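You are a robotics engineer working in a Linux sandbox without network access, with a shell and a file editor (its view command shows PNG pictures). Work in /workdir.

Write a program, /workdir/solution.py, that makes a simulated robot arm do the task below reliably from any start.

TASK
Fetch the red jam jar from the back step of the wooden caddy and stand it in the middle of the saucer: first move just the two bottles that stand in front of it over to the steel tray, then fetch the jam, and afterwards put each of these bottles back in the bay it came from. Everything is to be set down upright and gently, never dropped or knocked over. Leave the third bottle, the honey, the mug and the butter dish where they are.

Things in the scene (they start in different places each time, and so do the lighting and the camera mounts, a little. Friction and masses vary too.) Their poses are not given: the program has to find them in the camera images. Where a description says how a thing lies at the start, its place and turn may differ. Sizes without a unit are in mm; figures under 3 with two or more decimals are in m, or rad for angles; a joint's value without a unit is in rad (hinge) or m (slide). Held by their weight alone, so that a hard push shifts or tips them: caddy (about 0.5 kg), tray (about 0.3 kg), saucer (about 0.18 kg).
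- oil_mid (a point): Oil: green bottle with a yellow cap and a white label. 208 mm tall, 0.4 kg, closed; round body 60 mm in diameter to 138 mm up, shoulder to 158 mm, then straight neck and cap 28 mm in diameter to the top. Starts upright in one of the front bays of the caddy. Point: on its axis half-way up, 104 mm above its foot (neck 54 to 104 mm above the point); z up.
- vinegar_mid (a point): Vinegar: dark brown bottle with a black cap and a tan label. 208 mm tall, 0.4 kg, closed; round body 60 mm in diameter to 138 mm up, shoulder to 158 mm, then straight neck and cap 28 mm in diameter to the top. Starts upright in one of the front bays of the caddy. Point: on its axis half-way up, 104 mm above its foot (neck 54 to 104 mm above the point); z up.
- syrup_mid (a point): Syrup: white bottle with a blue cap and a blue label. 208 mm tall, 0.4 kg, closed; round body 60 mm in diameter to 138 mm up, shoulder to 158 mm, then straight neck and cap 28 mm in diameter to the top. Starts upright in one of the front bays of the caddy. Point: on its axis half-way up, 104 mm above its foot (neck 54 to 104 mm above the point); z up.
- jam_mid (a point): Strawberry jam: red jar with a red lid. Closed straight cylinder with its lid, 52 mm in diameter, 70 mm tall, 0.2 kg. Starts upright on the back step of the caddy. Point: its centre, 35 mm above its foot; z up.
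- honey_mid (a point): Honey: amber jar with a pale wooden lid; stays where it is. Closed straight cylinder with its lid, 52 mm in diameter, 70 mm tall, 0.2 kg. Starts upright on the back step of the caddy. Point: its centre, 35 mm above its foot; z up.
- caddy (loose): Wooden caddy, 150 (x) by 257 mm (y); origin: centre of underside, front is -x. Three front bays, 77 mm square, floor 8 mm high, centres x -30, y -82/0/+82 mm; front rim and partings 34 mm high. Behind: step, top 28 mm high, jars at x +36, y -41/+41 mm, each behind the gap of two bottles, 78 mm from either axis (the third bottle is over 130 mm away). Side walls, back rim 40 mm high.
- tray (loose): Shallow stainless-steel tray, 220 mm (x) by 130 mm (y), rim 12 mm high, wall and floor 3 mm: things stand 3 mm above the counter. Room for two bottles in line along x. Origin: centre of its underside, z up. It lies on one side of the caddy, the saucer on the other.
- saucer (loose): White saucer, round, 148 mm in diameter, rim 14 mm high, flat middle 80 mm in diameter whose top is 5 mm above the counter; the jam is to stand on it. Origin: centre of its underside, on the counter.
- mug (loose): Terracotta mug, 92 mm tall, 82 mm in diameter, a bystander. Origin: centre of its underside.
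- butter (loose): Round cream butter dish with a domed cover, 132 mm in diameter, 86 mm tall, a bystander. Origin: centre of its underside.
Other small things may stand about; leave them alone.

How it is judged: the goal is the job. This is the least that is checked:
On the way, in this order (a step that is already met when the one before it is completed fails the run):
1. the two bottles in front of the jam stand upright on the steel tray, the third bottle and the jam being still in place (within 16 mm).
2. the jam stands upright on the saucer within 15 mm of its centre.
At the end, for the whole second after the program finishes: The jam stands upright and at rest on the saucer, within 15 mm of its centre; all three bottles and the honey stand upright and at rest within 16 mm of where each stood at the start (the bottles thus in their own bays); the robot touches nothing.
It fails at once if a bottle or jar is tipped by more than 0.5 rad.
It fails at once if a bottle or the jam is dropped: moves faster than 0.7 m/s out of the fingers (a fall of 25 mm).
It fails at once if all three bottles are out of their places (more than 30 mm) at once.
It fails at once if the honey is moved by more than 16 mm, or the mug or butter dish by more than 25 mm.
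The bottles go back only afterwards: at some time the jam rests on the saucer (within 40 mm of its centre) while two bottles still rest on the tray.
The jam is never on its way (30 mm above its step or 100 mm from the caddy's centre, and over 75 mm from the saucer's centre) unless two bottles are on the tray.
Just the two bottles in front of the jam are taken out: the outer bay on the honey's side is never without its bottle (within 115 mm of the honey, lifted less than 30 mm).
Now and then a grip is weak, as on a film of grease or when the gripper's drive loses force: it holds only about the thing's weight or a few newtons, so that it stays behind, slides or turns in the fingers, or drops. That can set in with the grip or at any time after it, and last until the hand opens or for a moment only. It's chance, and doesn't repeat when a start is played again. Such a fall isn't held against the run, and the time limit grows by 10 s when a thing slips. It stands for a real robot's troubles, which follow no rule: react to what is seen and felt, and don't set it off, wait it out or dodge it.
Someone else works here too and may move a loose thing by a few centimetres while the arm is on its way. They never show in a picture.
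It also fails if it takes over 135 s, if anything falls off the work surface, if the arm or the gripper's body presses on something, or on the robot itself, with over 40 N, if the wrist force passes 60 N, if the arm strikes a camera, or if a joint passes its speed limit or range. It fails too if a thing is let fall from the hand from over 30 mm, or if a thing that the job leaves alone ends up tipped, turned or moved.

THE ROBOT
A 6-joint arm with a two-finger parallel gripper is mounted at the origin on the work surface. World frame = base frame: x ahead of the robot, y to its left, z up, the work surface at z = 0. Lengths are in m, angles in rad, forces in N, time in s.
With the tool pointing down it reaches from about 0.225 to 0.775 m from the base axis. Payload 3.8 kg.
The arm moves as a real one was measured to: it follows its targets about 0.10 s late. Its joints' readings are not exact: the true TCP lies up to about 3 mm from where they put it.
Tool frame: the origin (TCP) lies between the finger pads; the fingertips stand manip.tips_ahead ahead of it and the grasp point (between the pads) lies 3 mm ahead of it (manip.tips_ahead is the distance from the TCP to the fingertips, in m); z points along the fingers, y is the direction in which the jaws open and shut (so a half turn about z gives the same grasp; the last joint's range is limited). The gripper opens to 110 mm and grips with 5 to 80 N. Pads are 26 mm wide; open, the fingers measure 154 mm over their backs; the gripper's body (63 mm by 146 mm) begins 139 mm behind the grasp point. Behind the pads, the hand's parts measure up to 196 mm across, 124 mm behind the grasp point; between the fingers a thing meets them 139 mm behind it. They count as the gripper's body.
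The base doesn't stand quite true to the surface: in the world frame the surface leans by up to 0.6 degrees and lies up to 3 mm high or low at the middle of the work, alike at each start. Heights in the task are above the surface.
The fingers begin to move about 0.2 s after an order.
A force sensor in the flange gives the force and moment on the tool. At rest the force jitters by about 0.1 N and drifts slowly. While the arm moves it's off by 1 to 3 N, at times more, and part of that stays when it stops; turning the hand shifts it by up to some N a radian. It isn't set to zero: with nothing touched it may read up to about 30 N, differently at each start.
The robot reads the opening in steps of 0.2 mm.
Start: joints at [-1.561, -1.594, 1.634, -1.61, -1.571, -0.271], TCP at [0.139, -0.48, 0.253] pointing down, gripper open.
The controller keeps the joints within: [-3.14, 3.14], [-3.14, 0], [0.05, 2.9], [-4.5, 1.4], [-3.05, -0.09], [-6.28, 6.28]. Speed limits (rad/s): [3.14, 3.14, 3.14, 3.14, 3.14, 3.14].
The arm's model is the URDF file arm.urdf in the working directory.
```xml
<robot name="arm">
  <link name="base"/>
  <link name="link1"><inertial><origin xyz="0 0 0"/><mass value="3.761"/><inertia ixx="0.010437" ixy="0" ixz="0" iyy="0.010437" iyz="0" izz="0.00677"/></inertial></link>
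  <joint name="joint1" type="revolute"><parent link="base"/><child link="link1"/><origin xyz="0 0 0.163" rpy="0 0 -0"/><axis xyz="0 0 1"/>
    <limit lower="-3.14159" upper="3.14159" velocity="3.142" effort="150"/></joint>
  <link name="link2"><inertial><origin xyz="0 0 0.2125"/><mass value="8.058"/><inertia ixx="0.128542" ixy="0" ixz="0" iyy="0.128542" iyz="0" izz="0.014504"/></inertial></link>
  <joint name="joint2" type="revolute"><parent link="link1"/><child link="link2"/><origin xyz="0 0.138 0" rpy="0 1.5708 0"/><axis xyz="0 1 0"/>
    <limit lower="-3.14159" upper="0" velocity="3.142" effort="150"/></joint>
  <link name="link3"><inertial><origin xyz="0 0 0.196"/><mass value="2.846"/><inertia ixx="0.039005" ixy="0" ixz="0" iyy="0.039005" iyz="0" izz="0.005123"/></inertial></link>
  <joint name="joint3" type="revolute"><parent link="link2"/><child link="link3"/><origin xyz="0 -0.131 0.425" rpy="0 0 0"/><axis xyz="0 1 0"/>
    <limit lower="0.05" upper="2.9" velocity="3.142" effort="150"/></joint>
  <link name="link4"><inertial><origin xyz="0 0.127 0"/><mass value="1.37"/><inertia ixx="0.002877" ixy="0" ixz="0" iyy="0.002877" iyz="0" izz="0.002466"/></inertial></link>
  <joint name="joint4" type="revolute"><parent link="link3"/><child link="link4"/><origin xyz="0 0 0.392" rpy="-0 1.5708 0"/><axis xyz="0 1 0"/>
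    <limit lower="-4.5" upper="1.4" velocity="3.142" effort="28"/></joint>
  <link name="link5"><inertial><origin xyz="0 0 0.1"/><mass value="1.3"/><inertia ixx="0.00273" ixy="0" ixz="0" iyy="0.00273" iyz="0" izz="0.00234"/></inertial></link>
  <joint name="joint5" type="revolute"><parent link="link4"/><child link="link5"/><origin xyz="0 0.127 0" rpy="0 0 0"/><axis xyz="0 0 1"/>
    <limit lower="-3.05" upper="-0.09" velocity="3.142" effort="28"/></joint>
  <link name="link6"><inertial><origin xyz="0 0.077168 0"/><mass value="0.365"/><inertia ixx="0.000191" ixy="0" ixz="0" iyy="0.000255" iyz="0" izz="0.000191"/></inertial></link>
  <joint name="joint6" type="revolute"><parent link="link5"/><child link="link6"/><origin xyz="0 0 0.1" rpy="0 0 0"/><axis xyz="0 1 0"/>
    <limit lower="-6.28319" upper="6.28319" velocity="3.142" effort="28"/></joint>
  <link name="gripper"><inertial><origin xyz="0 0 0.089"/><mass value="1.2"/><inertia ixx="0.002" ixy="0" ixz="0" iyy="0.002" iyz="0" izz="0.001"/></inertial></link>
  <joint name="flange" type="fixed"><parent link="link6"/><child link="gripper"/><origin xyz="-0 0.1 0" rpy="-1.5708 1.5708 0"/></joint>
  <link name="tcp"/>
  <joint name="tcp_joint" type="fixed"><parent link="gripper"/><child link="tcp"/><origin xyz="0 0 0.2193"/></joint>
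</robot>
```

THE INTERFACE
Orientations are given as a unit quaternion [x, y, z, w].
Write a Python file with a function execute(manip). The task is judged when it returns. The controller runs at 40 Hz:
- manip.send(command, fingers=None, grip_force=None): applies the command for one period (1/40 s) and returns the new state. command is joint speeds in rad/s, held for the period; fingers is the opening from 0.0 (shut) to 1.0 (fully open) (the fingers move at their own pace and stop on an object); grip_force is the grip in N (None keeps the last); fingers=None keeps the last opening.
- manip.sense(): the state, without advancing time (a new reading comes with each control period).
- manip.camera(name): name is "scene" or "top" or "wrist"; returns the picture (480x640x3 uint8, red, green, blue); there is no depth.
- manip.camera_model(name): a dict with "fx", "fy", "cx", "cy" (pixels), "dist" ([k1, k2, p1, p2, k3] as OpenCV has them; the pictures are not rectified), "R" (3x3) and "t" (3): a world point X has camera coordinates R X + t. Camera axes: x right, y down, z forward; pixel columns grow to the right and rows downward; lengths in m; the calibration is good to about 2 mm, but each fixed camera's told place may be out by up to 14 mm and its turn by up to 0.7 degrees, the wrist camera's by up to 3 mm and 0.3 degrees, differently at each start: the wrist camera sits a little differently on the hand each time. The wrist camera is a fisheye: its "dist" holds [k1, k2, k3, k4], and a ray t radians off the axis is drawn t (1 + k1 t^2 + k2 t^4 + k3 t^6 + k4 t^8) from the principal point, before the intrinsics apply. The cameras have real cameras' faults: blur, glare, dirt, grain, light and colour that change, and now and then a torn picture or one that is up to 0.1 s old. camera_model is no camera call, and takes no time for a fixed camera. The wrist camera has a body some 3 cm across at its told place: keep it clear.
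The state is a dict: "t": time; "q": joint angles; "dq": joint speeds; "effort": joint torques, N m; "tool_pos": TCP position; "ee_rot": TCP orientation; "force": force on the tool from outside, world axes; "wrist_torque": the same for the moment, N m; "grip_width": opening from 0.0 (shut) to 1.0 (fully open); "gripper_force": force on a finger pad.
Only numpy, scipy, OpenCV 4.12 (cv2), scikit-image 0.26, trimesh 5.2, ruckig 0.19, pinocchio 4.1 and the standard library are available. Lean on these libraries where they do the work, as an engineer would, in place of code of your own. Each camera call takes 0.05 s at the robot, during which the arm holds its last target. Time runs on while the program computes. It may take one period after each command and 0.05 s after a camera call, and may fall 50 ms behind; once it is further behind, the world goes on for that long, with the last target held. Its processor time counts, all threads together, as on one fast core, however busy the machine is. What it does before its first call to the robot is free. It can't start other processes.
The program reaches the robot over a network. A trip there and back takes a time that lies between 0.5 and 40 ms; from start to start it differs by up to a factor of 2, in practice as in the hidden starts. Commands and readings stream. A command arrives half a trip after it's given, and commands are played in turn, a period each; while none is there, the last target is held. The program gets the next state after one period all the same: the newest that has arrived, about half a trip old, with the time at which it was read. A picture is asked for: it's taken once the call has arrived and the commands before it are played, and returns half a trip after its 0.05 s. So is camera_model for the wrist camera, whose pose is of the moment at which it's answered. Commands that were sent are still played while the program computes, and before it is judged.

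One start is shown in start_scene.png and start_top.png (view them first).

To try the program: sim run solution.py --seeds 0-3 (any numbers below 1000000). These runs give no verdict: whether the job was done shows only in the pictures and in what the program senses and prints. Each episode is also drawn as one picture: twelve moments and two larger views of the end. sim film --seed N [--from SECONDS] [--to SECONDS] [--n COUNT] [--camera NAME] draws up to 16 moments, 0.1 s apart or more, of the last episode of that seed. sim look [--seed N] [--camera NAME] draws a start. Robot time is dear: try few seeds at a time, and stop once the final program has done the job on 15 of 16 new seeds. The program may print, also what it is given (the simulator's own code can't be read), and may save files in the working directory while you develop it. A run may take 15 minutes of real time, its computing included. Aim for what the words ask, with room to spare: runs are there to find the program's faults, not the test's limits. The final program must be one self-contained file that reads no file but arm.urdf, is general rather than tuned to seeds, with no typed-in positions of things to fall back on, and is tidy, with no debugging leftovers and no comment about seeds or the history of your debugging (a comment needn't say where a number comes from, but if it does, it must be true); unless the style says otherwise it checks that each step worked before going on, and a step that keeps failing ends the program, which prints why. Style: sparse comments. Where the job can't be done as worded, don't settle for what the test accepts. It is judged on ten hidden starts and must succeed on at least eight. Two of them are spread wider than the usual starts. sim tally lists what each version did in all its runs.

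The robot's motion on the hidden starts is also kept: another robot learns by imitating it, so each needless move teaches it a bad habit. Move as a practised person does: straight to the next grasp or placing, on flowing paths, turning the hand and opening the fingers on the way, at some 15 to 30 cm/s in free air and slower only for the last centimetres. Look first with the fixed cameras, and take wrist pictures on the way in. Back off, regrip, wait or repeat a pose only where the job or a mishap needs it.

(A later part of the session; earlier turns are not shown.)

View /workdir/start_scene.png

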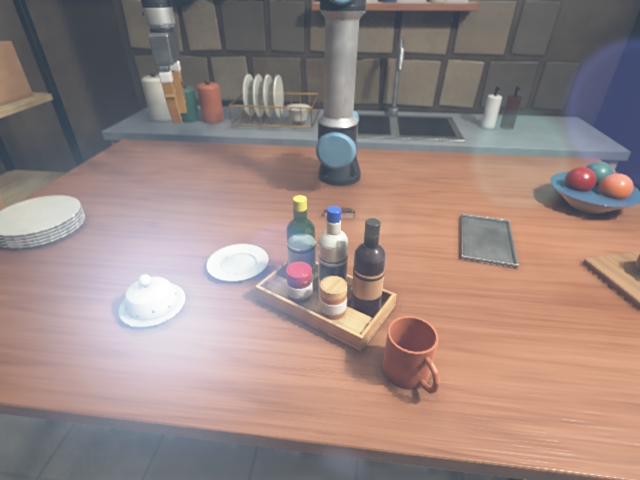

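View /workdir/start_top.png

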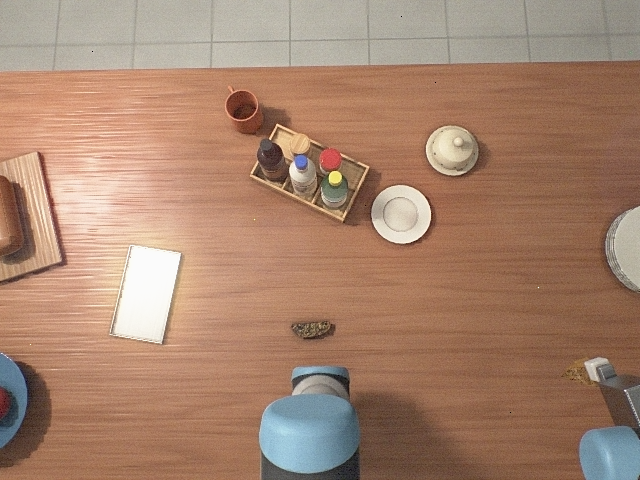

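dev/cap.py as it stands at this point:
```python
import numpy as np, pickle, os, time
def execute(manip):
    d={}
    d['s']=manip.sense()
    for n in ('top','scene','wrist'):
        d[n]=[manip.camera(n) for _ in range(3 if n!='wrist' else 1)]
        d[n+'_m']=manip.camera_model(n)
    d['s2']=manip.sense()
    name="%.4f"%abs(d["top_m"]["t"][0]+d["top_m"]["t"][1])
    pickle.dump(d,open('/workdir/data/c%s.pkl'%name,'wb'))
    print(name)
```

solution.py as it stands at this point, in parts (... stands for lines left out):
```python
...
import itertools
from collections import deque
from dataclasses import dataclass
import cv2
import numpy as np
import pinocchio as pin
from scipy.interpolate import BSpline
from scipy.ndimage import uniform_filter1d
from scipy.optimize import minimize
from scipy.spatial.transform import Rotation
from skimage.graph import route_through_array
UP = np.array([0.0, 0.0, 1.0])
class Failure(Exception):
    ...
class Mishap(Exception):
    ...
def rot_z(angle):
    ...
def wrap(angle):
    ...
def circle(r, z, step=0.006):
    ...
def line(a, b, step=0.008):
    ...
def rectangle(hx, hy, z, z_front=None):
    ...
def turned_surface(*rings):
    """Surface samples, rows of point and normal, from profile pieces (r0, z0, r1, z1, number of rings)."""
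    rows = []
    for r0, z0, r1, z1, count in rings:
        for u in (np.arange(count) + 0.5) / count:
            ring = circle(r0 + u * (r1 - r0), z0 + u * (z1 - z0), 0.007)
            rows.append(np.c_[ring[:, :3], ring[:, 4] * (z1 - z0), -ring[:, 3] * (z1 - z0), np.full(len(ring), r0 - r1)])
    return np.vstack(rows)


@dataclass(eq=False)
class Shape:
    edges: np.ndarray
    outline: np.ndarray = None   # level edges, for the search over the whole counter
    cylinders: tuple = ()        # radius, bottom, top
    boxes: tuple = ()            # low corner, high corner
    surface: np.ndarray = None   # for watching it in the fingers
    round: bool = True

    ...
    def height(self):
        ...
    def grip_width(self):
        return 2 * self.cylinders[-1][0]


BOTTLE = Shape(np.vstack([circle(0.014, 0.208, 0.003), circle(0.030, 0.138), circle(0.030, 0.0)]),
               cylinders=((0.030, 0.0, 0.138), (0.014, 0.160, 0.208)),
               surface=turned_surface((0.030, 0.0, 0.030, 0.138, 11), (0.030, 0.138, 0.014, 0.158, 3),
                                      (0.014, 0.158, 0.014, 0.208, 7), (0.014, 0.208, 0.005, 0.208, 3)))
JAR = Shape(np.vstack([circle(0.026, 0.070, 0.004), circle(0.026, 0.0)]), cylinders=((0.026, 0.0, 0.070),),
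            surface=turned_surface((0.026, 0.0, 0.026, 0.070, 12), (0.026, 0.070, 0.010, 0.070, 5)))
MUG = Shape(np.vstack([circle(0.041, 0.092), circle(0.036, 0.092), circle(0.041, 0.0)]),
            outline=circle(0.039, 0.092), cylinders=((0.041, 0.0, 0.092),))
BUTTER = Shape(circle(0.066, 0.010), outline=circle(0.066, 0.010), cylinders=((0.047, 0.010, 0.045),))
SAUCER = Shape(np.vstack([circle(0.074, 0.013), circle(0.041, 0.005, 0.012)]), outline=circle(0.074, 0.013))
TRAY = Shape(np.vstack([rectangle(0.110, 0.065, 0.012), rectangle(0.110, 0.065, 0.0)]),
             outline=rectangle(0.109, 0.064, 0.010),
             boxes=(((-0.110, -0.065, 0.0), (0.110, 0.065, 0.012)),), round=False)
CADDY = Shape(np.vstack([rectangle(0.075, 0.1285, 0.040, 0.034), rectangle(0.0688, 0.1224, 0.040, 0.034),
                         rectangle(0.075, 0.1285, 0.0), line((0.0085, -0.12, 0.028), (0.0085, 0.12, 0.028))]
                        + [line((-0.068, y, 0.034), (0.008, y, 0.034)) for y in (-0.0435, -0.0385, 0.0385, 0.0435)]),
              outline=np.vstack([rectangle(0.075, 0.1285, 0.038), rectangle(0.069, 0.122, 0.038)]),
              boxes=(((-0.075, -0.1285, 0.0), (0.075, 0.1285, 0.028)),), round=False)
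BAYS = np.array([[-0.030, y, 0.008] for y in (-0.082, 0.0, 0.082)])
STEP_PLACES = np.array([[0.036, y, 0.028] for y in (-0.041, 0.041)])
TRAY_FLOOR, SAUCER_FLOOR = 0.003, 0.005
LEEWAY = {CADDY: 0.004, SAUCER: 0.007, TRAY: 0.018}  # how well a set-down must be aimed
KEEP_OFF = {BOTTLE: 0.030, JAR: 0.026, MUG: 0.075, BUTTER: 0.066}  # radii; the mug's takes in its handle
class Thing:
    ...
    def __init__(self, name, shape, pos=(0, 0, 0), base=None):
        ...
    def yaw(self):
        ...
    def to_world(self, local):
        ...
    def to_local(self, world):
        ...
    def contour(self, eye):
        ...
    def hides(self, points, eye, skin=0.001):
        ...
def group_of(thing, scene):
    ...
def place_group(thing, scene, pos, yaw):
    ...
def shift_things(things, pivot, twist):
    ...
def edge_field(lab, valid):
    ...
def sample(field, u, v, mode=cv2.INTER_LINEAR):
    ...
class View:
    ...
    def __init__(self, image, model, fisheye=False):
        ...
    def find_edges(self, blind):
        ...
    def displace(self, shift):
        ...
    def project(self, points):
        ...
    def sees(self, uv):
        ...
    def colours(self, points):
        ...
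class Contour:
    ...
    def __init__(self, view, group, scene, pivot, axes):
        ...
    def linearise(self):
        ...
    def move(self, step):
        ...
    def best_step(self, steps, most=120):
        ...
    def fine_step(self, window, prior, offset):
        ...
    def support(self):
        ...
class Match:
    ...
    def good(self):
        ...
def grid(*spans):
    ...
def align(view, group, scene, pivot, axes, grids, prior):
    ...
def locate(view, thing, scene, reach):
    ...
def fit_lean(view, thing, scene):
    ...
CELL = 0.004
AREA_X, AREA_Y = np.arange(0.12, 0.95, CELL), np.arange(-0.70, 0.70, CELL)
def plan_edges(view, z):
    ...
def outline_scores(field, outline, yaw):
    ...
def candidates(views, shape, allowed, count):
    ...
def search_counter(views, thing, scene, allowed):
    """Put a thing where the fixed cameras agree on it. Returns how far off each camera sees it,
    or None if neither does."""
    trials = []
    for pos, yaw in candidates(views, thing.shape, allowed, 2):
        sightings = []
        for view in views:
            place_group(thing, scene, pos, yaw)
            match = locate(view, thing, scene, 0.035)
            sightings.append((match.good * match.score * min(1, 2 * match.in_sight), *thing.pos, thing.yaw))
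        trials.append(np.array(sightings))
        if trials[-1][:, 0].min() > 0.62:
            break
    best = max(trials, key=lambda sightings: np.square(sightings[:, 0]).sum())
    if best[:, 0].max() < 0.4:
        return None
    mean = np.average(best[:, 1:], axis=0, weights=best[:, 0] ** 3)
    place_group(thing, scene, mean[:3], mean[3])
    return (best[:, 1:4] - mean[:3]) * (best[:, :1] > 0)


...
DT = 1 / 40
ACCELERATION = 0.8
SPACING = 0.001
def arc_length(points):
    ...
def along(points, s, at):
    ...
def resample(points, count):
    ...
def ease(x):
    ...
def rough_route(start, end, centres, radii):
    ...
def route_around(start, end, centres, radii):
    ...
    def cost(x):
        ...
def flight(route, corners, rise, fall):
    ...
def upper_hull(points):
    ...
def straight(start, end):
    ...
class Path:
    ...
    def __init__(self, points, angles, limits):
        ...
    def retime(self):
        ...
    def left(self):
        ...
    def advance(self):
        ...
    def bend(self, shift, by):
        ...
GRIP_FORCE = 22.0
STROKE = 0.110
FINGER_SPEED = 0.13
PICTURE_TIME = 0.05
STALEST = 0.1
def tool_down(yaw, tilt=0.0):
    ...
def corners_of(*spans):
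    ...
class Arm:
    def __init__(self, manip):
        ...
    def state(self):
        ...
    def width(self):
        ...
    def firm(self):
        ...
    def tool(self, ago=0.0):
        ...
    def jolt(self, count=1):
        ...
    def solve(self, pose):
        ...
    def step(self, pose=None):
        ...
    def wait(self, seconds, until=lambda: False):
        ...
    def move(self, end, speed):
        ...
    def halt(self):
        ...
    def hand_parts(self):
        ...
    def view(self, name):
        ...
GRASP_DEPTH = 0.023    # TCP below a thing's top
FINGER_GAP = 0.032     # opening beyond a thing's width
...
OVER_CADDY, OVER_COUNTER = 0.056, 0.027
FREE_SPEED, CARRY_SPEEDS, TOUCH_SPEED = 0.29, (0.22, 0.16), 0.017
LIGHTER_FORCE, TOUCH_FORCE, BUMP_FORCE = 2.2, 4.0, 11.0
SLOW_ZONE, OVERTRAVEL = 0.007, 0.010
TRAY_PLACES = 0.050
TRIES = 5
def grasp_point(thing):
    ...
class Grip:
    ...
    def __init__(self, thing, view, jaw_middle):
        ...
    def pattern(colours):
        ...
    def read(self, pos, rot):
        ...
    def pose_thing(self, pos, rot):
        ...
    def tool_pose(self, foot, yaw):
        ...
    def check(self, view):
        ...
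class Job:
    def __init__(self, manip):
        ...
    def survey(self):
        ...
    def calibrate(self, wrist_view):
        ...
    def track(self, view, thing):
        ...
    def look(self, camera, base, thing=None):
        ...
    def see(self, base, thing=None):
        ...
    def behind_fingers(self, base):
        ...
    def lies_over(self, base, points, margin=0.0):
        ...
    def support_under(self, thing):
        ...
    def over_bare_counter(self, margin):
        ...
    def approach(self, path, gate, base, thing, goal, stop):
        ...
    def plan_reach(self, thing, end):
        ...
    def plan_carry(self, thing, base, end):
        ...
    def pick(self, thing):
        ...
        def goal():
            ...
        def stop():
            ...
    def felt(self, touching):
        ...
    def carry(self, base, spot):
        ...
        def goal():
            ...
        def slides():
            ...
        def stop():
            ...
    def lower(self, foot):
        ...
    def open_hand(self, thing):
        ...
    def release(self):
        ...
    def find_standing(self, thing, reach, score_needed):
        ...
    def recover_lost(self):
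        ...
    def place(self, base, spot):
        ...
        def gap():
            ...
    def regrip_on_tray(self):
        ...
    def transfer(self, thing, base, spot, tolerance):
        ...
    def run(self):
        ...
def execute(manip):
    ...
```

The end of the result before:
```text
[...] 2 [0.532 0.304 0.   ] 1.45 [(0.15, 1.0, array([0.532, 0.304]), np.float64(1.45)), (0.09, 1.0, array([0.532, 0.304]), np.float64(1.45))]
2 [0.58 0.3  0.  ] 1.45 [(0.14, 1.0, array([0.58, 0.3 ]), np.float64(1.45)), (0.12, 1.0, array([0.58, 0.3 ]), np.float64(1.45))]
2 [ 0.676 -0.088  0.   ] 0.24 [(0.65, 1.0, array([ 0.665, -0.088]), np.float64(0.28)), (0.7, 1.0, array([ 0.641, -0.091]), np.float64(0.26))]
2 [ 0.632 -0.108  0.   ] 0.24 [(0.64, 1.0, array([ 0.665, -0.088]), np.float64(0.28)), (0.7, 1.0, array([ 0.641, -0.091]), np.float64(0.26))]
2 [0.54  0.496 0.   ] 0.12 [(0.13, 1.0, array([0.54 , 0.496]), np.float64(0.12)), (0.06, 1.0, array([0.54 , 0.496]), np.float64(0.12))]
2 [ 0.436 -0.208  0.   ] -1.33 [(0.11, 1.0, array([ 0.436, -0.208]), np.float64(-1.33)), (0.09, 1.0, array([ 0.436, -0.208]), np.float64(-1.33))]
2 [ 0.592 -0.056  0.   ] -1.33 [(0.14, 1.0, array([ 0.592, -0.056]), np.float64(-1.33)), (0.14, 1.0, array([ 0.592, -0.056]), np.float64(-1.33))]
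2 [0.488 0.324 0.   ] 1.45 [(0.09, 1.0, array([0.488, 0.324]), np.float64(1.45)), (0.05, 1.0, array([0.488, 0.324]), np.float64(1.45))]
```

```bash
cd /workdir && sed -i "s/range(3 if n!='wrist' else 1)/range(1)/" dev/cap.py && sim run dev/cap.py --seeds 3000-3039 | tail -2; ls data/c*.pkl | wc -l
cat > dev/t9.py <<'E'
import sys,pickle,glob; sys.path.insert(0,'/workdir')
import solution
from solution import *
cv2.setNumThreads(1)
def search(views, thing, scene, allowed):
    views=list(views); trials=[]
    for pos, yaw in candidates(views, thing.shape, allowed, 8):
        s=[]
        for view in views:
            place_group(thing, scene, pos, yaw)
            m = locate(view, thing, scene, 0.035)
            s.append((m.good * m.score * min(1, 2 * m.in_sight), *thing.pos, thing.yaw))
        trials.append(np.array(s))
    q=[np.square(t[:,0]).sum() for t in trials]; b=int(np.argmax(q)); best=trials[b]
    mean = np.average(best[:, 1:], axis=0, weights=best[:, 0] ** 3+1e-9)
    same=[np.linalg.norm(t[t[:,0].argmax(),1:3]-mean[:2])<.03 for t in trials]
    first=same.index(True)
    wrong=max([t for t,s_ in zip(trials,same) if not s_],key=lambda t:np.square(t[:,0]).sum())
    print('%s #%d/%d %.2f %.2f (%.2f %.2f)'%(thing.name[:3],first,b,*best[:,0],*wrong[:,0]),end=' | ')
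    place_group(thing, scene, mean[:3], mean[3])
    return (best[:, 1:4] - mean[:3]) * (best[:, :1] > 0)
solution.search_counter=search
for f in sorted(glob.glob('data/c*.pkl'))+sorted(glob.glob('data/s??.pkl')):
    d=pickle.load(open(f,'rb'))
    class M:
        tips_ahead=.022
        sense=lambda s:d['s2']; camera=lambda s,n:d[n][0]; camera_model=lambda s,n:d[n+'_m']
    print(f[5:-4].ljust(7),end=' '); j=Job(M()); print('yaw %.2f'%j.caddy.yaw)
E
OMP_NUM_THREADS=1 python dev/t9.py
```

```text
    0.5380
40 run
40
c0.4792 cad #0/0 0.71 0.62 (0.00 0.00) | tra #0/0 0.81 0.78 (0.40 0.00) | sau #0/0 0.83 0.74 (0.52 0.39) | but #0/0 0.88 0.72 (0.65 0.00) | mug #0/0 0.57 0.54 (0.53 0.00) | yaw 0.03
c0.4920 cad #1/3 0.67 0.63 (0.00 0.00) | tra #0/0 0.82 0.84 (0.00 0.39) | sau #0/7 0.82 0.54 (0.58 0.46) | but #0/2 0.89 0.70 (0.70 0.00) | mug #0/5 0.68 0.75 (0.49 0.00) | yaw -0.24
c0.4939 cad #0/0 0.72 0.00 (0.44 0.00) | tra #0/0 0.85 0.54 (0.44 0.00) | sau #1/1 0.89 0.00 (0.51 0.46) | but #0/4 0.90 0.72 (0.00 0.00) | mug #0/0 0.67 0.00 (0.52 0.00) | yaw 0.07
c0.5063 cad #0/0 0.64 0.41 (0.00 0.00) | tra #0/0 0.85 0.66 (0.39 0.00) | sau #0/4 0.86 0.49 (0.54 0.00) | but #0/0 0.89 0.57 (0.65 0.00) | mug #0/0 0.65 0.46 (0.61 0.00) | yaw -0.14
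c0.5069 cad #0/4 0.71 0.67 (0.00 0.00) | tra #0/0 0.92 0.87 (0.45 0.45) | sau #0/6 0.84 0.77 (0.65 0.49) | but #0/3 0.89 0.69 (0.53 0.00) | mug #0/3 0.61 0.72 (0.57 0.00) | yaw 0.12
c0.5157 cad #0/0 0.69 0.64 (0.00 0.00) | tra #0/0 0.86 0.83 (0.42 0.00) | sau #0/0 0.84 0.74 (0.59 0.44) | but #0/1 0.90 0.75 (0.69 0.62) | mug #0/0 0.72 0.67 (0.39 0.00) | yaw 0.20
c0.5185 cad #1/1 0.62 0.61 (0.00 0.00) | tra #0/1 0.74 0.78 (0.00 0.41) | sau #0/3 0.79 0.70 (0.43 0.38) | but #0/0 0.87 0.73 (0.00 0.00) | mug #0/0 0.53 0.63 (0.50 0.00) | yaw -0.10
c0.5195 cad #1/1 0.58 0.72 (0.00 0.00) | tra #0/0 0.82 0.80 (0.00 0.40) | sau #0/0 0.80 0.76 (0.41 0.52) | but #0/2 0.83 0.80 (0.46 0.00) | mug #0/0 0.55 0.67 (0.00 0.50) | yaw 0.32
c0.5199 cad #1/4 0.65 0.64 (0.00 0.00) | tra #0/0 0.89 0.59 (0.65 0.00) | sau #0/0 0.83 0.67 (0.52 0.48) | but #0/0 0.90 0.70 (0.00 0.00) | mug #0/0 0.60 0.74 (0.53 0.00) | yaw -0.45
c0.5212 cad #3/3 0.68 0.70 (0.00 0.00) | tra #0/0 0.89 0.83 (0.00 0.45) | sau #0/0 0.79 0.78 (0.59 0.48) | but #0/7 0.89 0.72 (0.45 0.00) | mug #0/5 0.73 0.68 (0.56 0.00) | yaw -0.05
c0.5242 cad #0/0 0.73 0.59 (0.00 0.00) | tra #0/0 0.86 0.79 (0.00 0.55) | sau #0/0 0.77 0.71 (0.41 0.50) | but #0/7 0.68 0.73 (0.71 0.50) | mug #0/0 0.68 0.63 (0.49 0.00) | yaw -0.01
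c0.5276 cad #0/0 0.67 0.69 (0.00 0.00) | tra #0/0 0.85 0.75 (0.40 0.00) | sau #0/5 0.87 0.77 (0.59 0.51) | but #0/3 0.89 0.72 (0.00 0.44) | mug #0/0 0.61 0.63 (0.57 0.00) | yaw 0.12
c0.5292 cad #1/5 0.67 0.62 (0.00 0.00) | tra #0/1 0.77 0.00 (0.56 0.00) | sau #0/5 0.85 0.77 (0.49 0.51) | but #0/3 0.87 0.72 (0.00 0.49) | mug #0/7 0.56 0.74 (0.45 0.00) | yaw 0.17
c0.5317 cad #1/7 0.63 0.67 (0.00 0.00) | tra #0/0 0.80 0.84 (0.00 0.46) | sau #0/4 0.85 0.68 (0.52 0.44) | but #0/4 0.89 0.74 (0.00 0.00) | mug #0/0 0.66 0.57 (0.47 0.00) | yaw 0.31
c0.5359 cad #1/1 0.63 0.64 (0.00 0.00) | tra #0/0 0.83 0.68 (0.38 0.00) | sau #0/7 0.87 0.80 (0.49 0.43) | but #0/5 0.87 0.71 (0.50 0.49) | mug #0/0 0.65 0.72 (0.39 0.00) | yaw 0.19
c0.5368 cad #1/4 0.78 0.62 (0.00 0.00) | tra #0/0 0.83 0.79 (0.41 0.00) | sau #0/0 0.76 0.75 (0.47 0.42) | but #0/0 0.91 0.69 (0.36 0.00) | mug #0/0 0.72 0.69 (0.52 0.00) | yaw 0.16
c0.5376 cad #0/0 0.65 0.61 (0.00 0.00) | tra #0/5 0.88 0.84 (0.73 0.00) | sau #0/5 0.79 0.74 (0.64 0.47) | but #0/3 0.88 0.72 (0.00 0.00) | mug #0/2 0.72 0.67 (0.39 0.00) | yaw -0.58
c0.5380 cad #1/1 0.70 0.64 (0.40 0.00) | tra #0/0 0.88 0.74 (0.56 0.63) | sau #0/0 0.82 0.76 (0.58 0.45) | but #0/0 0.87 0.77 (0.46 0.00) | mug #0/5 0.67 0.74 (0.46 0.00) | yaw -0.24
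c0.5425 cad #0/0 0.64 0.57 (0.00 0.00) | tra #0/0 0.88 0.58 (0.45 0.00) | sau #0/5 0.87 0.66 (0.49 0.00) | but #0/6 0.91 0.70 (0.00 0.00) | mug #0/0 0.67 0.46 (0.60 0.00) | yaw 0.05
c0.5428 cad #0/0 0.66 0.68 (0.00 0.00) | tra #0/0 0.88 0.82 (0.48 0.42) | sau #0/0 0.83 0.78 (0.60 0.50) | but #0/1 0.91 0.81 (0.00 0.43) | mug #0/7 0.73 0.74 (0.44 0.00) | yaw 0.27
c0.5437 cad #0/0 0.60 0.65 (0.00 0.00) | tra #0/0 0.83 0.77 (0.38 0.00) | sau #0/0 0.79 0.58 (0.47 0.47) | but #0/1 0.83 0.72 (0.65 0.00) | mug #0/0 0.57 0.61 (0.00 0.00) | yaw 0.13
c0.5451 cad #1/1 0.63 0.69 (0.00 0.00) | tra #0/1 0.87 0.77 (0.42 0.47) | sau #0/0 0.85 0.79 (0.62 0.49) | but #0/6 0.86 0.74 (0.00 0.46) | mug #0/0 0.58 0.55 (0.51 0.00) | yaw 0.15
c0.5494 cad #0/0 0.67 0.63 (0.00 0.00) | tra #0/1 0.86 0.77 (0.40 0.00) | sau #0/5 0.82 0.77 (0.56 0.44) | but #0/4 0.88 0.73 (0.61 0.43) | mug #0/0 0.61 0.68 (0.61 0.00) | yaw -0.08
c0.5506 cad #0/7 0.66 0.71 (0.00 0.00) | tra #0/2 0.90 0.81 (0.40 0.00) | sau #0/0 0.82 0.77 (0.51 0.48) | but #0/0 0.91 0.76 (0.00 0.00) | mug #0/0 0.66 0.64 (0.60 0.00) | yaw -0.00
c0.5512 cad #0/7 0.70 0.54 (0.40 0.00) | tra #0/5 0.83 0.47 (0.40 0.00) | sau #0/5 0.86 0.67 (0.56 0.00) | but #0/1 0.91 0.68 (0.00 0.00) | mug #0/3 0.73 0.46 (0.56 0.00) | yaw -0.03
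c0.5522 cad #0/4 0.73 0.58 (0.00 0.00) | tra #0/1 0.86 0.71 (0.00 0.47) | sau #0/6 0.85 0.74 (0.58 0.38) | but #0/5 0.91 0.73 (0.45 0.00) | mug #0/7 0.59 0.60 (0.62 0.00) | yaw -0.24
c0.5557 cad #0/2 0.68 0.65 (0.00 0.00) | tra #0/1 0.79 0.76 (0.41 0.39) | sau #0/0 0.81 0.79 (0.57 0.37) | but #0/5 0.90 0.68 (0.53 0.49) | mug #0/1 0.70 0.70 (0.51 0.00) | yaw 0.18
c0.5612 cad #1/1 0.71 0.63 (0.00 0.00) | tra #0/0 0.90 0.80 (0.47 0.00) | sau #0/0 0.84 0.80 (0.52 0.44) | but #0/2 0.88 0.65 (0.00 0.48) | mug #0/0 0.70 0.70 (0.52 0.00) | yaw 0.08
c0.5623 cad #0/0 0.66 0.66 (0.00 0.00) | tra #0/0 0.81 0.59 (0.42 0.41) | sau #0/0 0.84 0.74 (0.65 0.49) | but #0/1 0.86 0.76 (0.52 0.53) | mug #0/0 0.64 0.62 (0.45 0.37) | yaw -0.04
c0.5633 cad #0/6 0.71 0.71 (0.00 0.00) | tra #0/1 0.88 0.60 (0.39 0.45) | sau #0/4 0.85 0.72 (0.57 0.43) | but #0/5 0.91 0.71 (0.00 0.00) | mug #0/0 0.64 0.71 (0.55 0.00) | yaw 0.05
c0.5655 cad #0/0 0.55 0.00 (0.00 0.00) | tra #0/3 0.69 0.00 (0.00 0.00) | sau #0/0 0.79 0.66 (0.53 0.00) | but #0/4 0.81 0.64 (0.48 0.00) | mug #0/0 0.51 0.00 (0.36 0.00) | yaw -0.10
c0.5681 cad #1/5 0.67 0.60 (0.00 0.00) | tra #0/3 0.86 0.88 (0.42 0.46) | sau #0/4 0.84 0.76 (0.58 0.41) | but #0/6 0.89 0.70 (0.00 0.00) | mug #0/5 0.73 0.65 (0.57 -0.00) | yaw -0.31
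c0.5695 cad #0/0 0.63 0.46 (0.00 0.00) | tra #0/0 0.71 0.48 (0.00 0.00) | sau #0/5 0.89 0.68 (0.52 0.44) | but #0/4 0.85 0.69 (0.42 0.00) | mug #0/0 0.69 0.48 (0.53 0.00) | yaw -0.42
c0.5697 cad #2/6 0.67 0.52 (0.00 0.00) | tra #0/1 0.90 0.78 (0.38 0.00) | sau #0/5 0.83 0.77 (0.54 0.48) | but #0/0 0.90 0.73 (0.00 0.00) | mug #0/0 0.74 0.69 (0.51 0.00) | yaw 0.10
c0.5704 cad #2/7 0.67 0.64 (0.00 0.00) | tra #0/3 0.87 0.77 (0.44 0.00) | sau #1/1 0.00 0.81 (0.57 0.41) | but #0/1 0.88 0.74 (0.47 0.39) | mug #0/0 0.73 0.75 (0.60 0.00) | yaw -0.29
c0.5736 cad #0/0 0.67 0.67 (0.00 0.00) | tra #0/0 0.84 0.64 (0.00 0.42) | sau #0/0 0.84 0.79 (0.49 0.43) | but #0/0 0.90 0.74 (0.00 0.00) | mug #0/7 0.55 0.66 (0.55 0.00) | yaw -0.01
c0.5900 cad #0/0 0.66 0.39 (0.00 0.00) | tra #0/0 0.76 0.51 (0.37 0.00) | sau #0/5 0.87 0.50 (0.61 0.00) | but #0/0 0.89 0.56 (0.00 0.00) | mug #0/2 0.69 0.00 (0.56 0.00) | yaw -0.21
c0.5906 cad #2/2 0.65 0.55 (0.00 0.00) | tra #0/0 0.89 0.79 (0.42 0.40) | sau #0/0 0.82 0.81 (0.46 0.39) | but #0/5 0.89 0.73 (0.00 0.00) | mug #0/4 0.62 0.57 (0.62 0.00) | yaw -0.25
c0.5935 cad #0/0 0.70 0.65 (0.00 0.00) | tra #0/0 0.89 0.71 (0.37 0.37) | sau #0/0 0.85 0.74 (0.62 0.39) | but #0/4 0.86 0.73 (0.00 0.00) | mug #0/0 0.70 0.76 (0.58 0.00) | yaw -0.03
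c0.5986 cad #2/2 0.65 0.70 (0.00 0.00) | tra #0/6 0.92 0.80 (0.46 0.39) | sau #1/1 0.84 0.00 (0.52 0.51) | but #0/7 0.90 0.77 (0.00 0.00) | mug #0/0 0.71 0.71 (0.41 0.00) | yaw 0.27
s00     cad #0/0 0.68 0.44 (0.00 0.00) | tra #0/7 0.88 0.47 (0.45 0.00) | sau #0/4 0.84 0.51 (0.56 0.00) | but #0/3 0.91 0.59 (0.54 0.00) | mug #0/0 0.63 0.37 (0.54 0.00) | yaw -0.14
s01     cad #0/0 0.65 0.68 (0.00 0.00) | tra #0/1 0.84 0.60 (0.46 0.47) | sau #0/0 0.83 0.75 (0.52 0.43) | but #0/3 0.90 0.78 (0.00 0.00) | mug #0/0 0.70 0.71 (0.55 0.00) | yaw 0.03
s02     cad #1/3 0.59 0.64 (0.00 0.00) | tra #0/2 0.74 0.86 (0.00 0.47) | sau #0/0 0.76 0.75 (0.44 0.46) | but #0/1 0.84 0.75 (0.46 0.00) | mug #0/0 0.55 0.66 (0.44 0.00) | yaw -0.49
s03     cad #1/1 0.67 0.68 (0.00 0.00) | tra #0/2 0.88 0.80 (0.39 0.43) | sau #0/0 0.81 0.68 (0.54 0.45) | but #0/0 0.89 0.77 (0.00 0.54) | mug #0/0 0.61 0.70 (0.53 0.00) | yaw 0.17
s04     cad #1/5 0.65 0.61 (0.00 0.00) | tra #0/0 0.82 0.84 (0.42 0.00) | sau #0/2 0.86 0.76 (0.53 0.45) | but #0/2 0.90 0.73 (0.48 0.44) | mug #0/0 0.56 0.72 (0.53 0.00) | yaw -0.44
s05     cad #1/5 0.65 0.47 (0.00 0.00) | tra #0/0 0.87 0.53 (0.38 0.00) | sau #0/0 0.78 0.65 (0.56 0.00) | but #0/0 0.89 0.66 (0.00 0.37) | mug #0/0 0.66 0.40 (0.59 0.00) | yaw -0.33
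s06     cad #1/1 0.53 0.56 (0.00 0.00) | tra #0/0 0.69 0.68 (0.00 0.00) | sau #0/0 0.78 0.71 (0.42 0.38) | but #0/3 0.84 0.74 (0.00 0.00) | mug #0/0 0.46 0.53 (0.48 0.00) | yaw -0.45
s07     cad #0/4 0.72 0.69 (0.00 0.00) | tra #0/0 0.78 0.82 (0.00 0.38) | sau #0/5 0.83 0.79 (0.57 0.41) | but #0/5 0.91 0.74 (0.39 0.00) | mug #0/7 0.68 0.65 (0.55 0.00) | yaw -0.08
s08     cad #1/1 0.71 0.64 (0.00 0.00) | tra #0/1 0.84 0.76 (0.00 0.38) | sau #0/0 0.85 0.69 (0.57 0.43) | but #0/1 0.92 0.73 (0.00 0.00) | mug #0/7 0.50 0.57 (0.61 0.00) | yaw -0.02
s09     cad #0/0 0.51 0.67 (0.00 0.00) | tra #0/0 0.75 0.66 (0.00 0.00) | sau #0/0 0.47 0.73 (0.00 0.45) | but #0/7 0.69 0.70 (0.53 0.50) | mug #0/0 0.46 0.65 (0.49 0.00) | yaw 0.03
s10     cad #0/0 0.65 0.69 (0.00 0.00) | tra #0/0 0.85 0.84 (0.00 0.00) | sau #0/0 0.82 0.74 (0.54 0.45) | but #0/1 0.91 0.73 (0.61 0.00) | mug #0/0 0.71 0.74 (0.44 0.44) | yaw -0.15
s11     cad #1/4 0.50 0.63 (0.00 0.00) | tra #0/0 0.77 0.64 (0.60 0.00) | sau #1/1 0.00 0.76 (0.38 0.49) | but #0/2 0.66 0.72 (0.00 0.00) | mug #0/5 0.66 0.73 (0.37 0.00) | yaw -0.64
s12     cad #0/0 0.64 0.61 (0.00 0.00) | tra #0/0 0.88 0.79 (0.37 0.42) | sau #0/0 0.81 0.72 (0.51 0.43) | but #0/5 0.88 0.77 (0.59 0.44) | mug #0/0 0.65 0.67 (0.50 0.00) | yaw 0.07
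s13     cad #0/0 0.57 0.62 (0.00 0.00) | tra #0/0 0.82 0.75 (0.39 0.00) | sau #0/0 0.79 0.73 (0.45 0.49) | but #0/0 0.82 0.71 (0.63 0.42) | mug #0/0 0.52 0.56 (0.00 0.00) | yaw 0.39
s14     cad #0/0 0.65 0.46 (0.00 0.00) | tra #0/0 0.84 0.54 (0.39 0.00) | sau #0/0 0.80 0.66 (0.58 0.40) | but #0/3 0.85 0.63 (0.45 0.00) | mug #0/0 0.61 0.00 (0.53 0.00) | yaw 0.37
s15     cad #1/1 0.65 0.68 (0.00 0.00) | tra #0/1 0.91 0.82 (0.43 0.48) | sau #0/0 0.85 0.76 (0.58 0.45) | but #0/0 0.90 0.79 (0.64 0.00) | mug #0/6 0.78 0.67 (0.51 0.00) | yaw -0.16
s16     cad #1/1 0.56 0.65 (0.00 0.00) | tra #0/0 0.83 0.80 (0.43 0.00) | sau #0/6 0.79 0.78 (0.51 0.36) | but #0/4 0.80 0.64 (0.57 0.52) | mug #0/0 0.57 0.51 (0.43 0.00) | yaw 0.19
s17     cad #0/0 0.68 0.68 (0.00 0.00) | tra #0/3 0.87 0.84 (0.00 0.40) | sau #0/0 0.80 0.73 (0.58 0.41) | but #0/3 0.89 0.75 (0.38 0.00) | mug #0/0 0.69 0.62 (0.61 0.00) | yaw 0.14
s18     cad #0/4 0.62 0.66 (0.00 0.00) | tra #0/0 0.85 0.76 (0.51 0.00) | sau #0/0 0.75 0.67 (0.53 0.50) | but #0/0 0.79 0.75 (0.00 0.00) | mug #0/0 0.63 0.66 (0.00 0.00) | yaw -0.35
s19     cad #1/4 0.73 0.64 (0.00 0.00) | tra #0/3 0.81 0.84 (0.00 0.00) | sau #0/7 0.84 0.70 (0.58 0.43) | but #0/0 0.88 0.67 (0.57 0.00) | mug #0/0 0.71 0.63 (0.51 0.00) | yaw -0.29
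```

```bash
cd /workdir && python - <<'E'
import pickle,cv2,numpy as np
L=[('c0.4939','scene'),('c0.5655','scene'),('c0.5704','top'),('s11','top'),('c0.5292','scene'),('c0.5380','top')]
ims=[pickle.load(open(f'data/{f}.pkl','rb'))[n][0][...,::-1] for f,n in L]
cv2.imwrite('dev/z.png',np.vstack([np.hstack(ims[:3]),np.hstack(ims[3:])]))
E
```

View /workdir/dev/z.png

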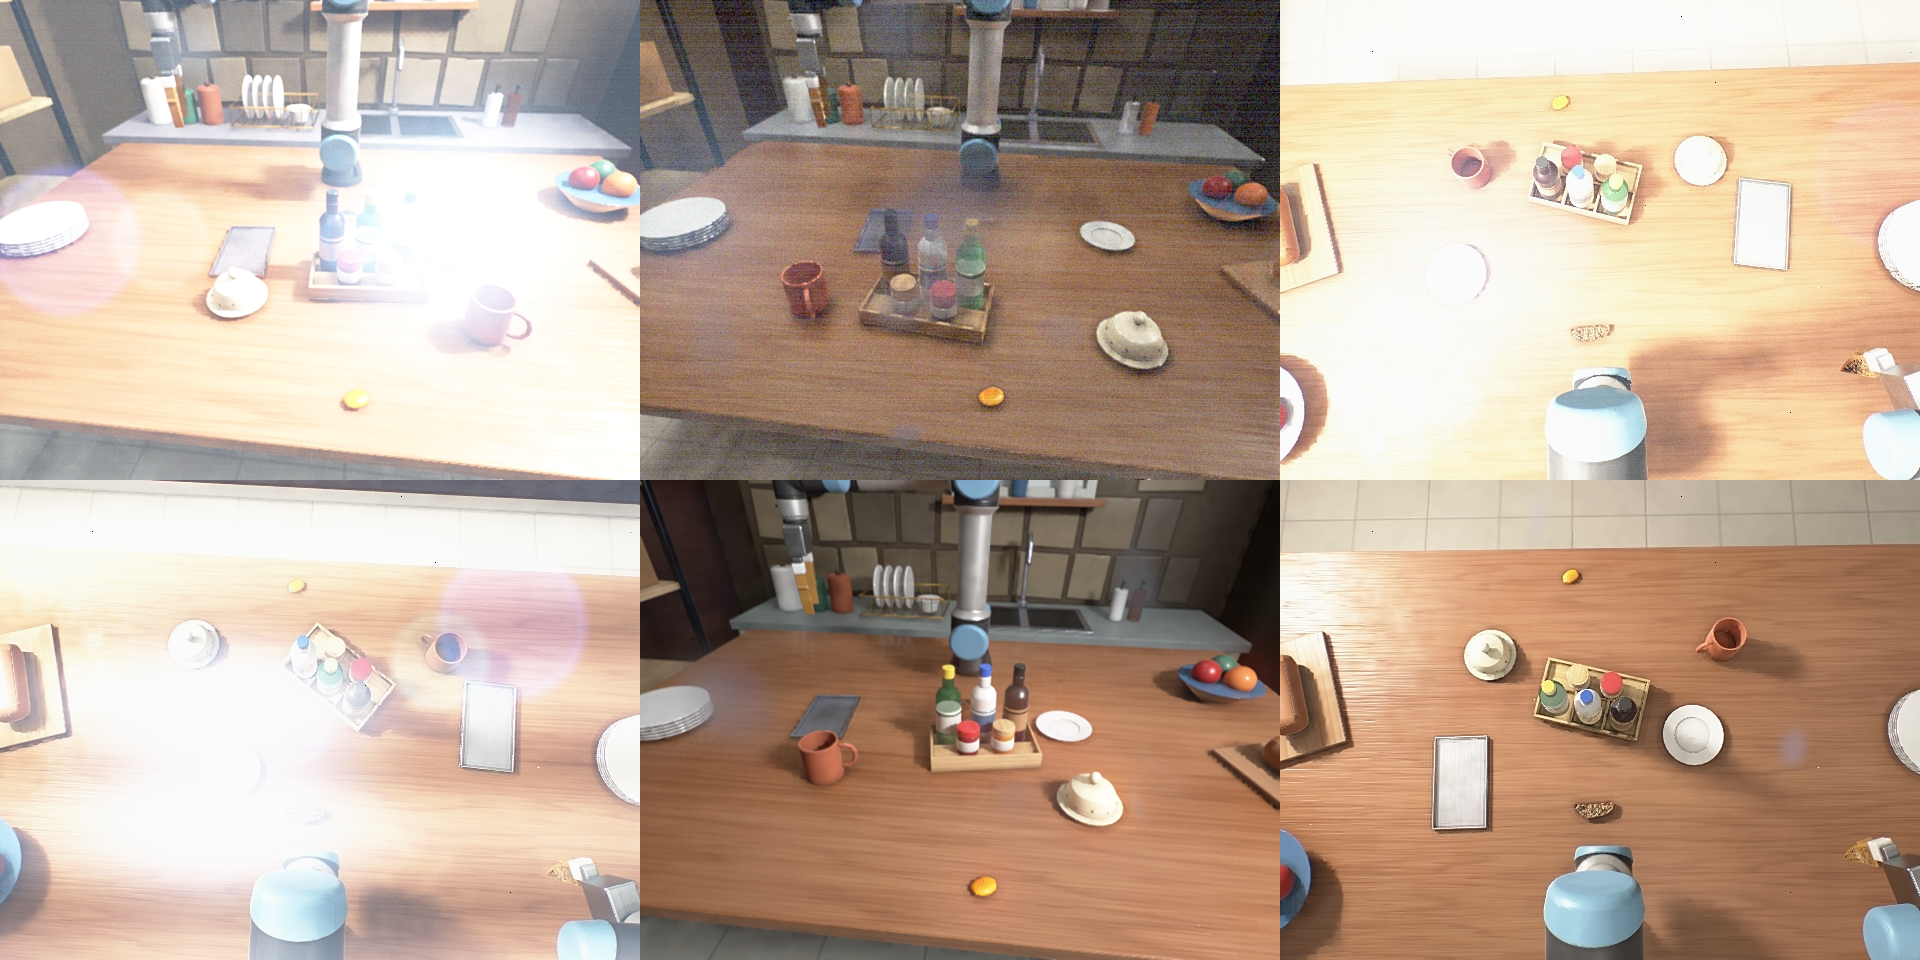

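```bash
cd /workdir && cp solution.py dev/solution_v66.py && python - <<'E'
s=open('solution.py').read()
a="""    for pos, yaw in candidates(views, thing.shape, allowed, 2):"""
assert a in s
s=s.replace(a,"""    for pos, yaw in candidates(views, thing.shape, allowed, 8):""")
a="""        if trials[-1][:, 0].min() > 0.62:
            break
    best = max(trials, key=lambda sightings: np.square(sightings[:, 0]).sum())
"""
assert a in s
s=s.replace(a,"""        if np.linalg.norm(trials[-1][:, 0], 4) > thing.shape.unmistakable:
            break
    best = max(trials, key=lambda sightings: np.linalg.norm(sightings[:, 0], 4))  # one clear sighting beats two vague
""")
a="""    round: bool = True
"""
s=s.replace(a,a+"""    unmistakable: float = 0.84   # a match score that ends that search
""")
a="""    outline: np.ndarray = None   # level edges, for the search over the whole counter
"""
s=s.replace("""    unmistakable: float = 0.84   # a match score that ends that search
""","").replace(a,a+"""    unmistakable: float = 0.84   # a match score that ends that search
""")
s=s.replace("outline=circle(0.039, 0.092), cylinders","outline=circle(0.039, 0.092), unmistakable=0.68, cylinders")
s=s.replace("rectangle(0.069, 0.122, 0.038)]),\n","rectangle(0.069, 0.122, 0.038)]), unmistakable=0.62,\n")
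open('solution.py','w').write(s)
E
diff dev/solution_v66.py solution.py
cat > dev/t10.py <<'E'
import sys,pickle,glob,time; sys.path.insert(0,'/workdir'); sys.path.insert(0,'/workdir/dev')
import solution, solution_v66
import numpy as np, cv2
cv2.setNumThreads(1); T=[]
for f in sorted(glob.glob('data/c*.pkl'))+sorted(glob.glob('data/s??.pkl')):
    d=pickle.load(open(f,'rb'))
    class M:
        tips_ahead=.022
        sense=lambda s:d['s2']; camera=lambda s,n:d[n][0]; camera_model=lambda s,n:d[n+'_m']
    t=time.process_time(); j=solution.Job(M()); t1=time.process_time()
    try: k=solution_v66.Job(M()); dd=max(np.linalg.norm(a.pos-b.pos) for a,b in zip(j.scene,k.scene))*1000; T.append((t1-t,time.process_time()-t1))
    except Exception as e: dd=-1
    tr,sa=j.caddy.to_local(j.tray.pos),j.caddy.to_local(j.saucer.pos)
    if dd<0 or dd>3 or len(j.scene)<10 or tr[1]*sa[1]>0: print(f,len(j.scene),round(dd,1),tr.round(2),sa.round(2))
    v=solution.View(d['top'][0],d['top_m']); im=d['top'][0][...,::-1].copy()
    for th in j.scene[5:]+[j.jam]:
        e=th.shape.outline if th.shape.outline is not None else th.shape.edges[:40]
        for u in v.project(th.to_world(e[:,:3])): cv2.circle(im,tuple(int(x) for x in u),1,dict(caddy=(0,255,0),tray=(255,0,0),saucer=(255,0,255),butter=(0,200,255),mug=(255,255,0),jam=(0,0,0))[th.name],-1)
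    T2=globals().setdefault('ims',[]); T2.append(cv2.resize(im[70:350,110:550],None,fx=.6,fy=.6,interpolation=cv2.INTER_AREA))
print(np.mean(T,0),np.max(T,0))
ims+= [ims[0]*0]*(-len(ims)%7)
cv2.imwrite('dev/z.png',np.vstack([np.hstack(ims[i:i+7]) for i in range(0,len(ims),7)]))
E
OMP_NUM_THREADS=1 python dev/t10.py
```

View /workdir/dev/z.png

```text
71a72
>     unmistakable: float = 0.84   # a match score that ends that search
93c94
<             outline=circle(0.039, 0.092), cylinders=((0.041, 0.0, 0.092),))
---
>             outline=circle(0.039, 0.092), unmistakable=0.68, cylinders=((0.041, 0.0, 0.092),))
102c103
<               outline=np.vstack([rectangle(0.075, 0.1285, 0.038), rectangle(0.069, 0.122, 0.038)]),
---
>               outline=np.vstack([rectangle(0.075, 0.1285, 0.038), rectangle(0.069, 0.122, 0.038)]), unmistakable=0.62,
399c400
<     for pos, yaw in candidates(views, thing.shape, allowed, 2):
---
>     for pos, yaw in candidates(views, thing.shape, allowed, 8):
406c407
<         if trials[-1][:, 0].min() > 0.62:
---
>         if np.linalg.norm(trials[-1][:, 0], 4) > thing.shape.unmistakable:
408c409
<     best = max(trials, key=lambda sightings: np.square(sightings[:, 0]).sum())
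---
>     best = max(trials, key=lambda sightings: np.linalg.norm(sightings[:, 0], 4))  # one clear sighting beats two vague
data/c0.5212.pkl 10 -1 [-0.29  0.22  0.  ] [-0.05 -0.33  0.  ]
data/c0.5697.pkl 10 -1 [-0.08  0.32  0.  ] [-0.14 -0.29  0.  ]
data/c0.5704.pkl 10 -1 [ 0.02 -0.45  0.  ] [-0.3   0.25  0.  ]
data/c0.5906.pkl 10 -1 [-0.24  0.06  0.  ] [-0.03 -0.28  0.  ]
data/c0.5986.pkl 10 -1 [-0.    0.43  0.  ] [-0.3  -0.05  0.  ]
data/s01.pkl 10 11.3 [-0.13  0.29  0.  ] [-0.11 -0.47  0.  ]
[1.05871777 1.03818853] [1.43384356 1.35464187]
```

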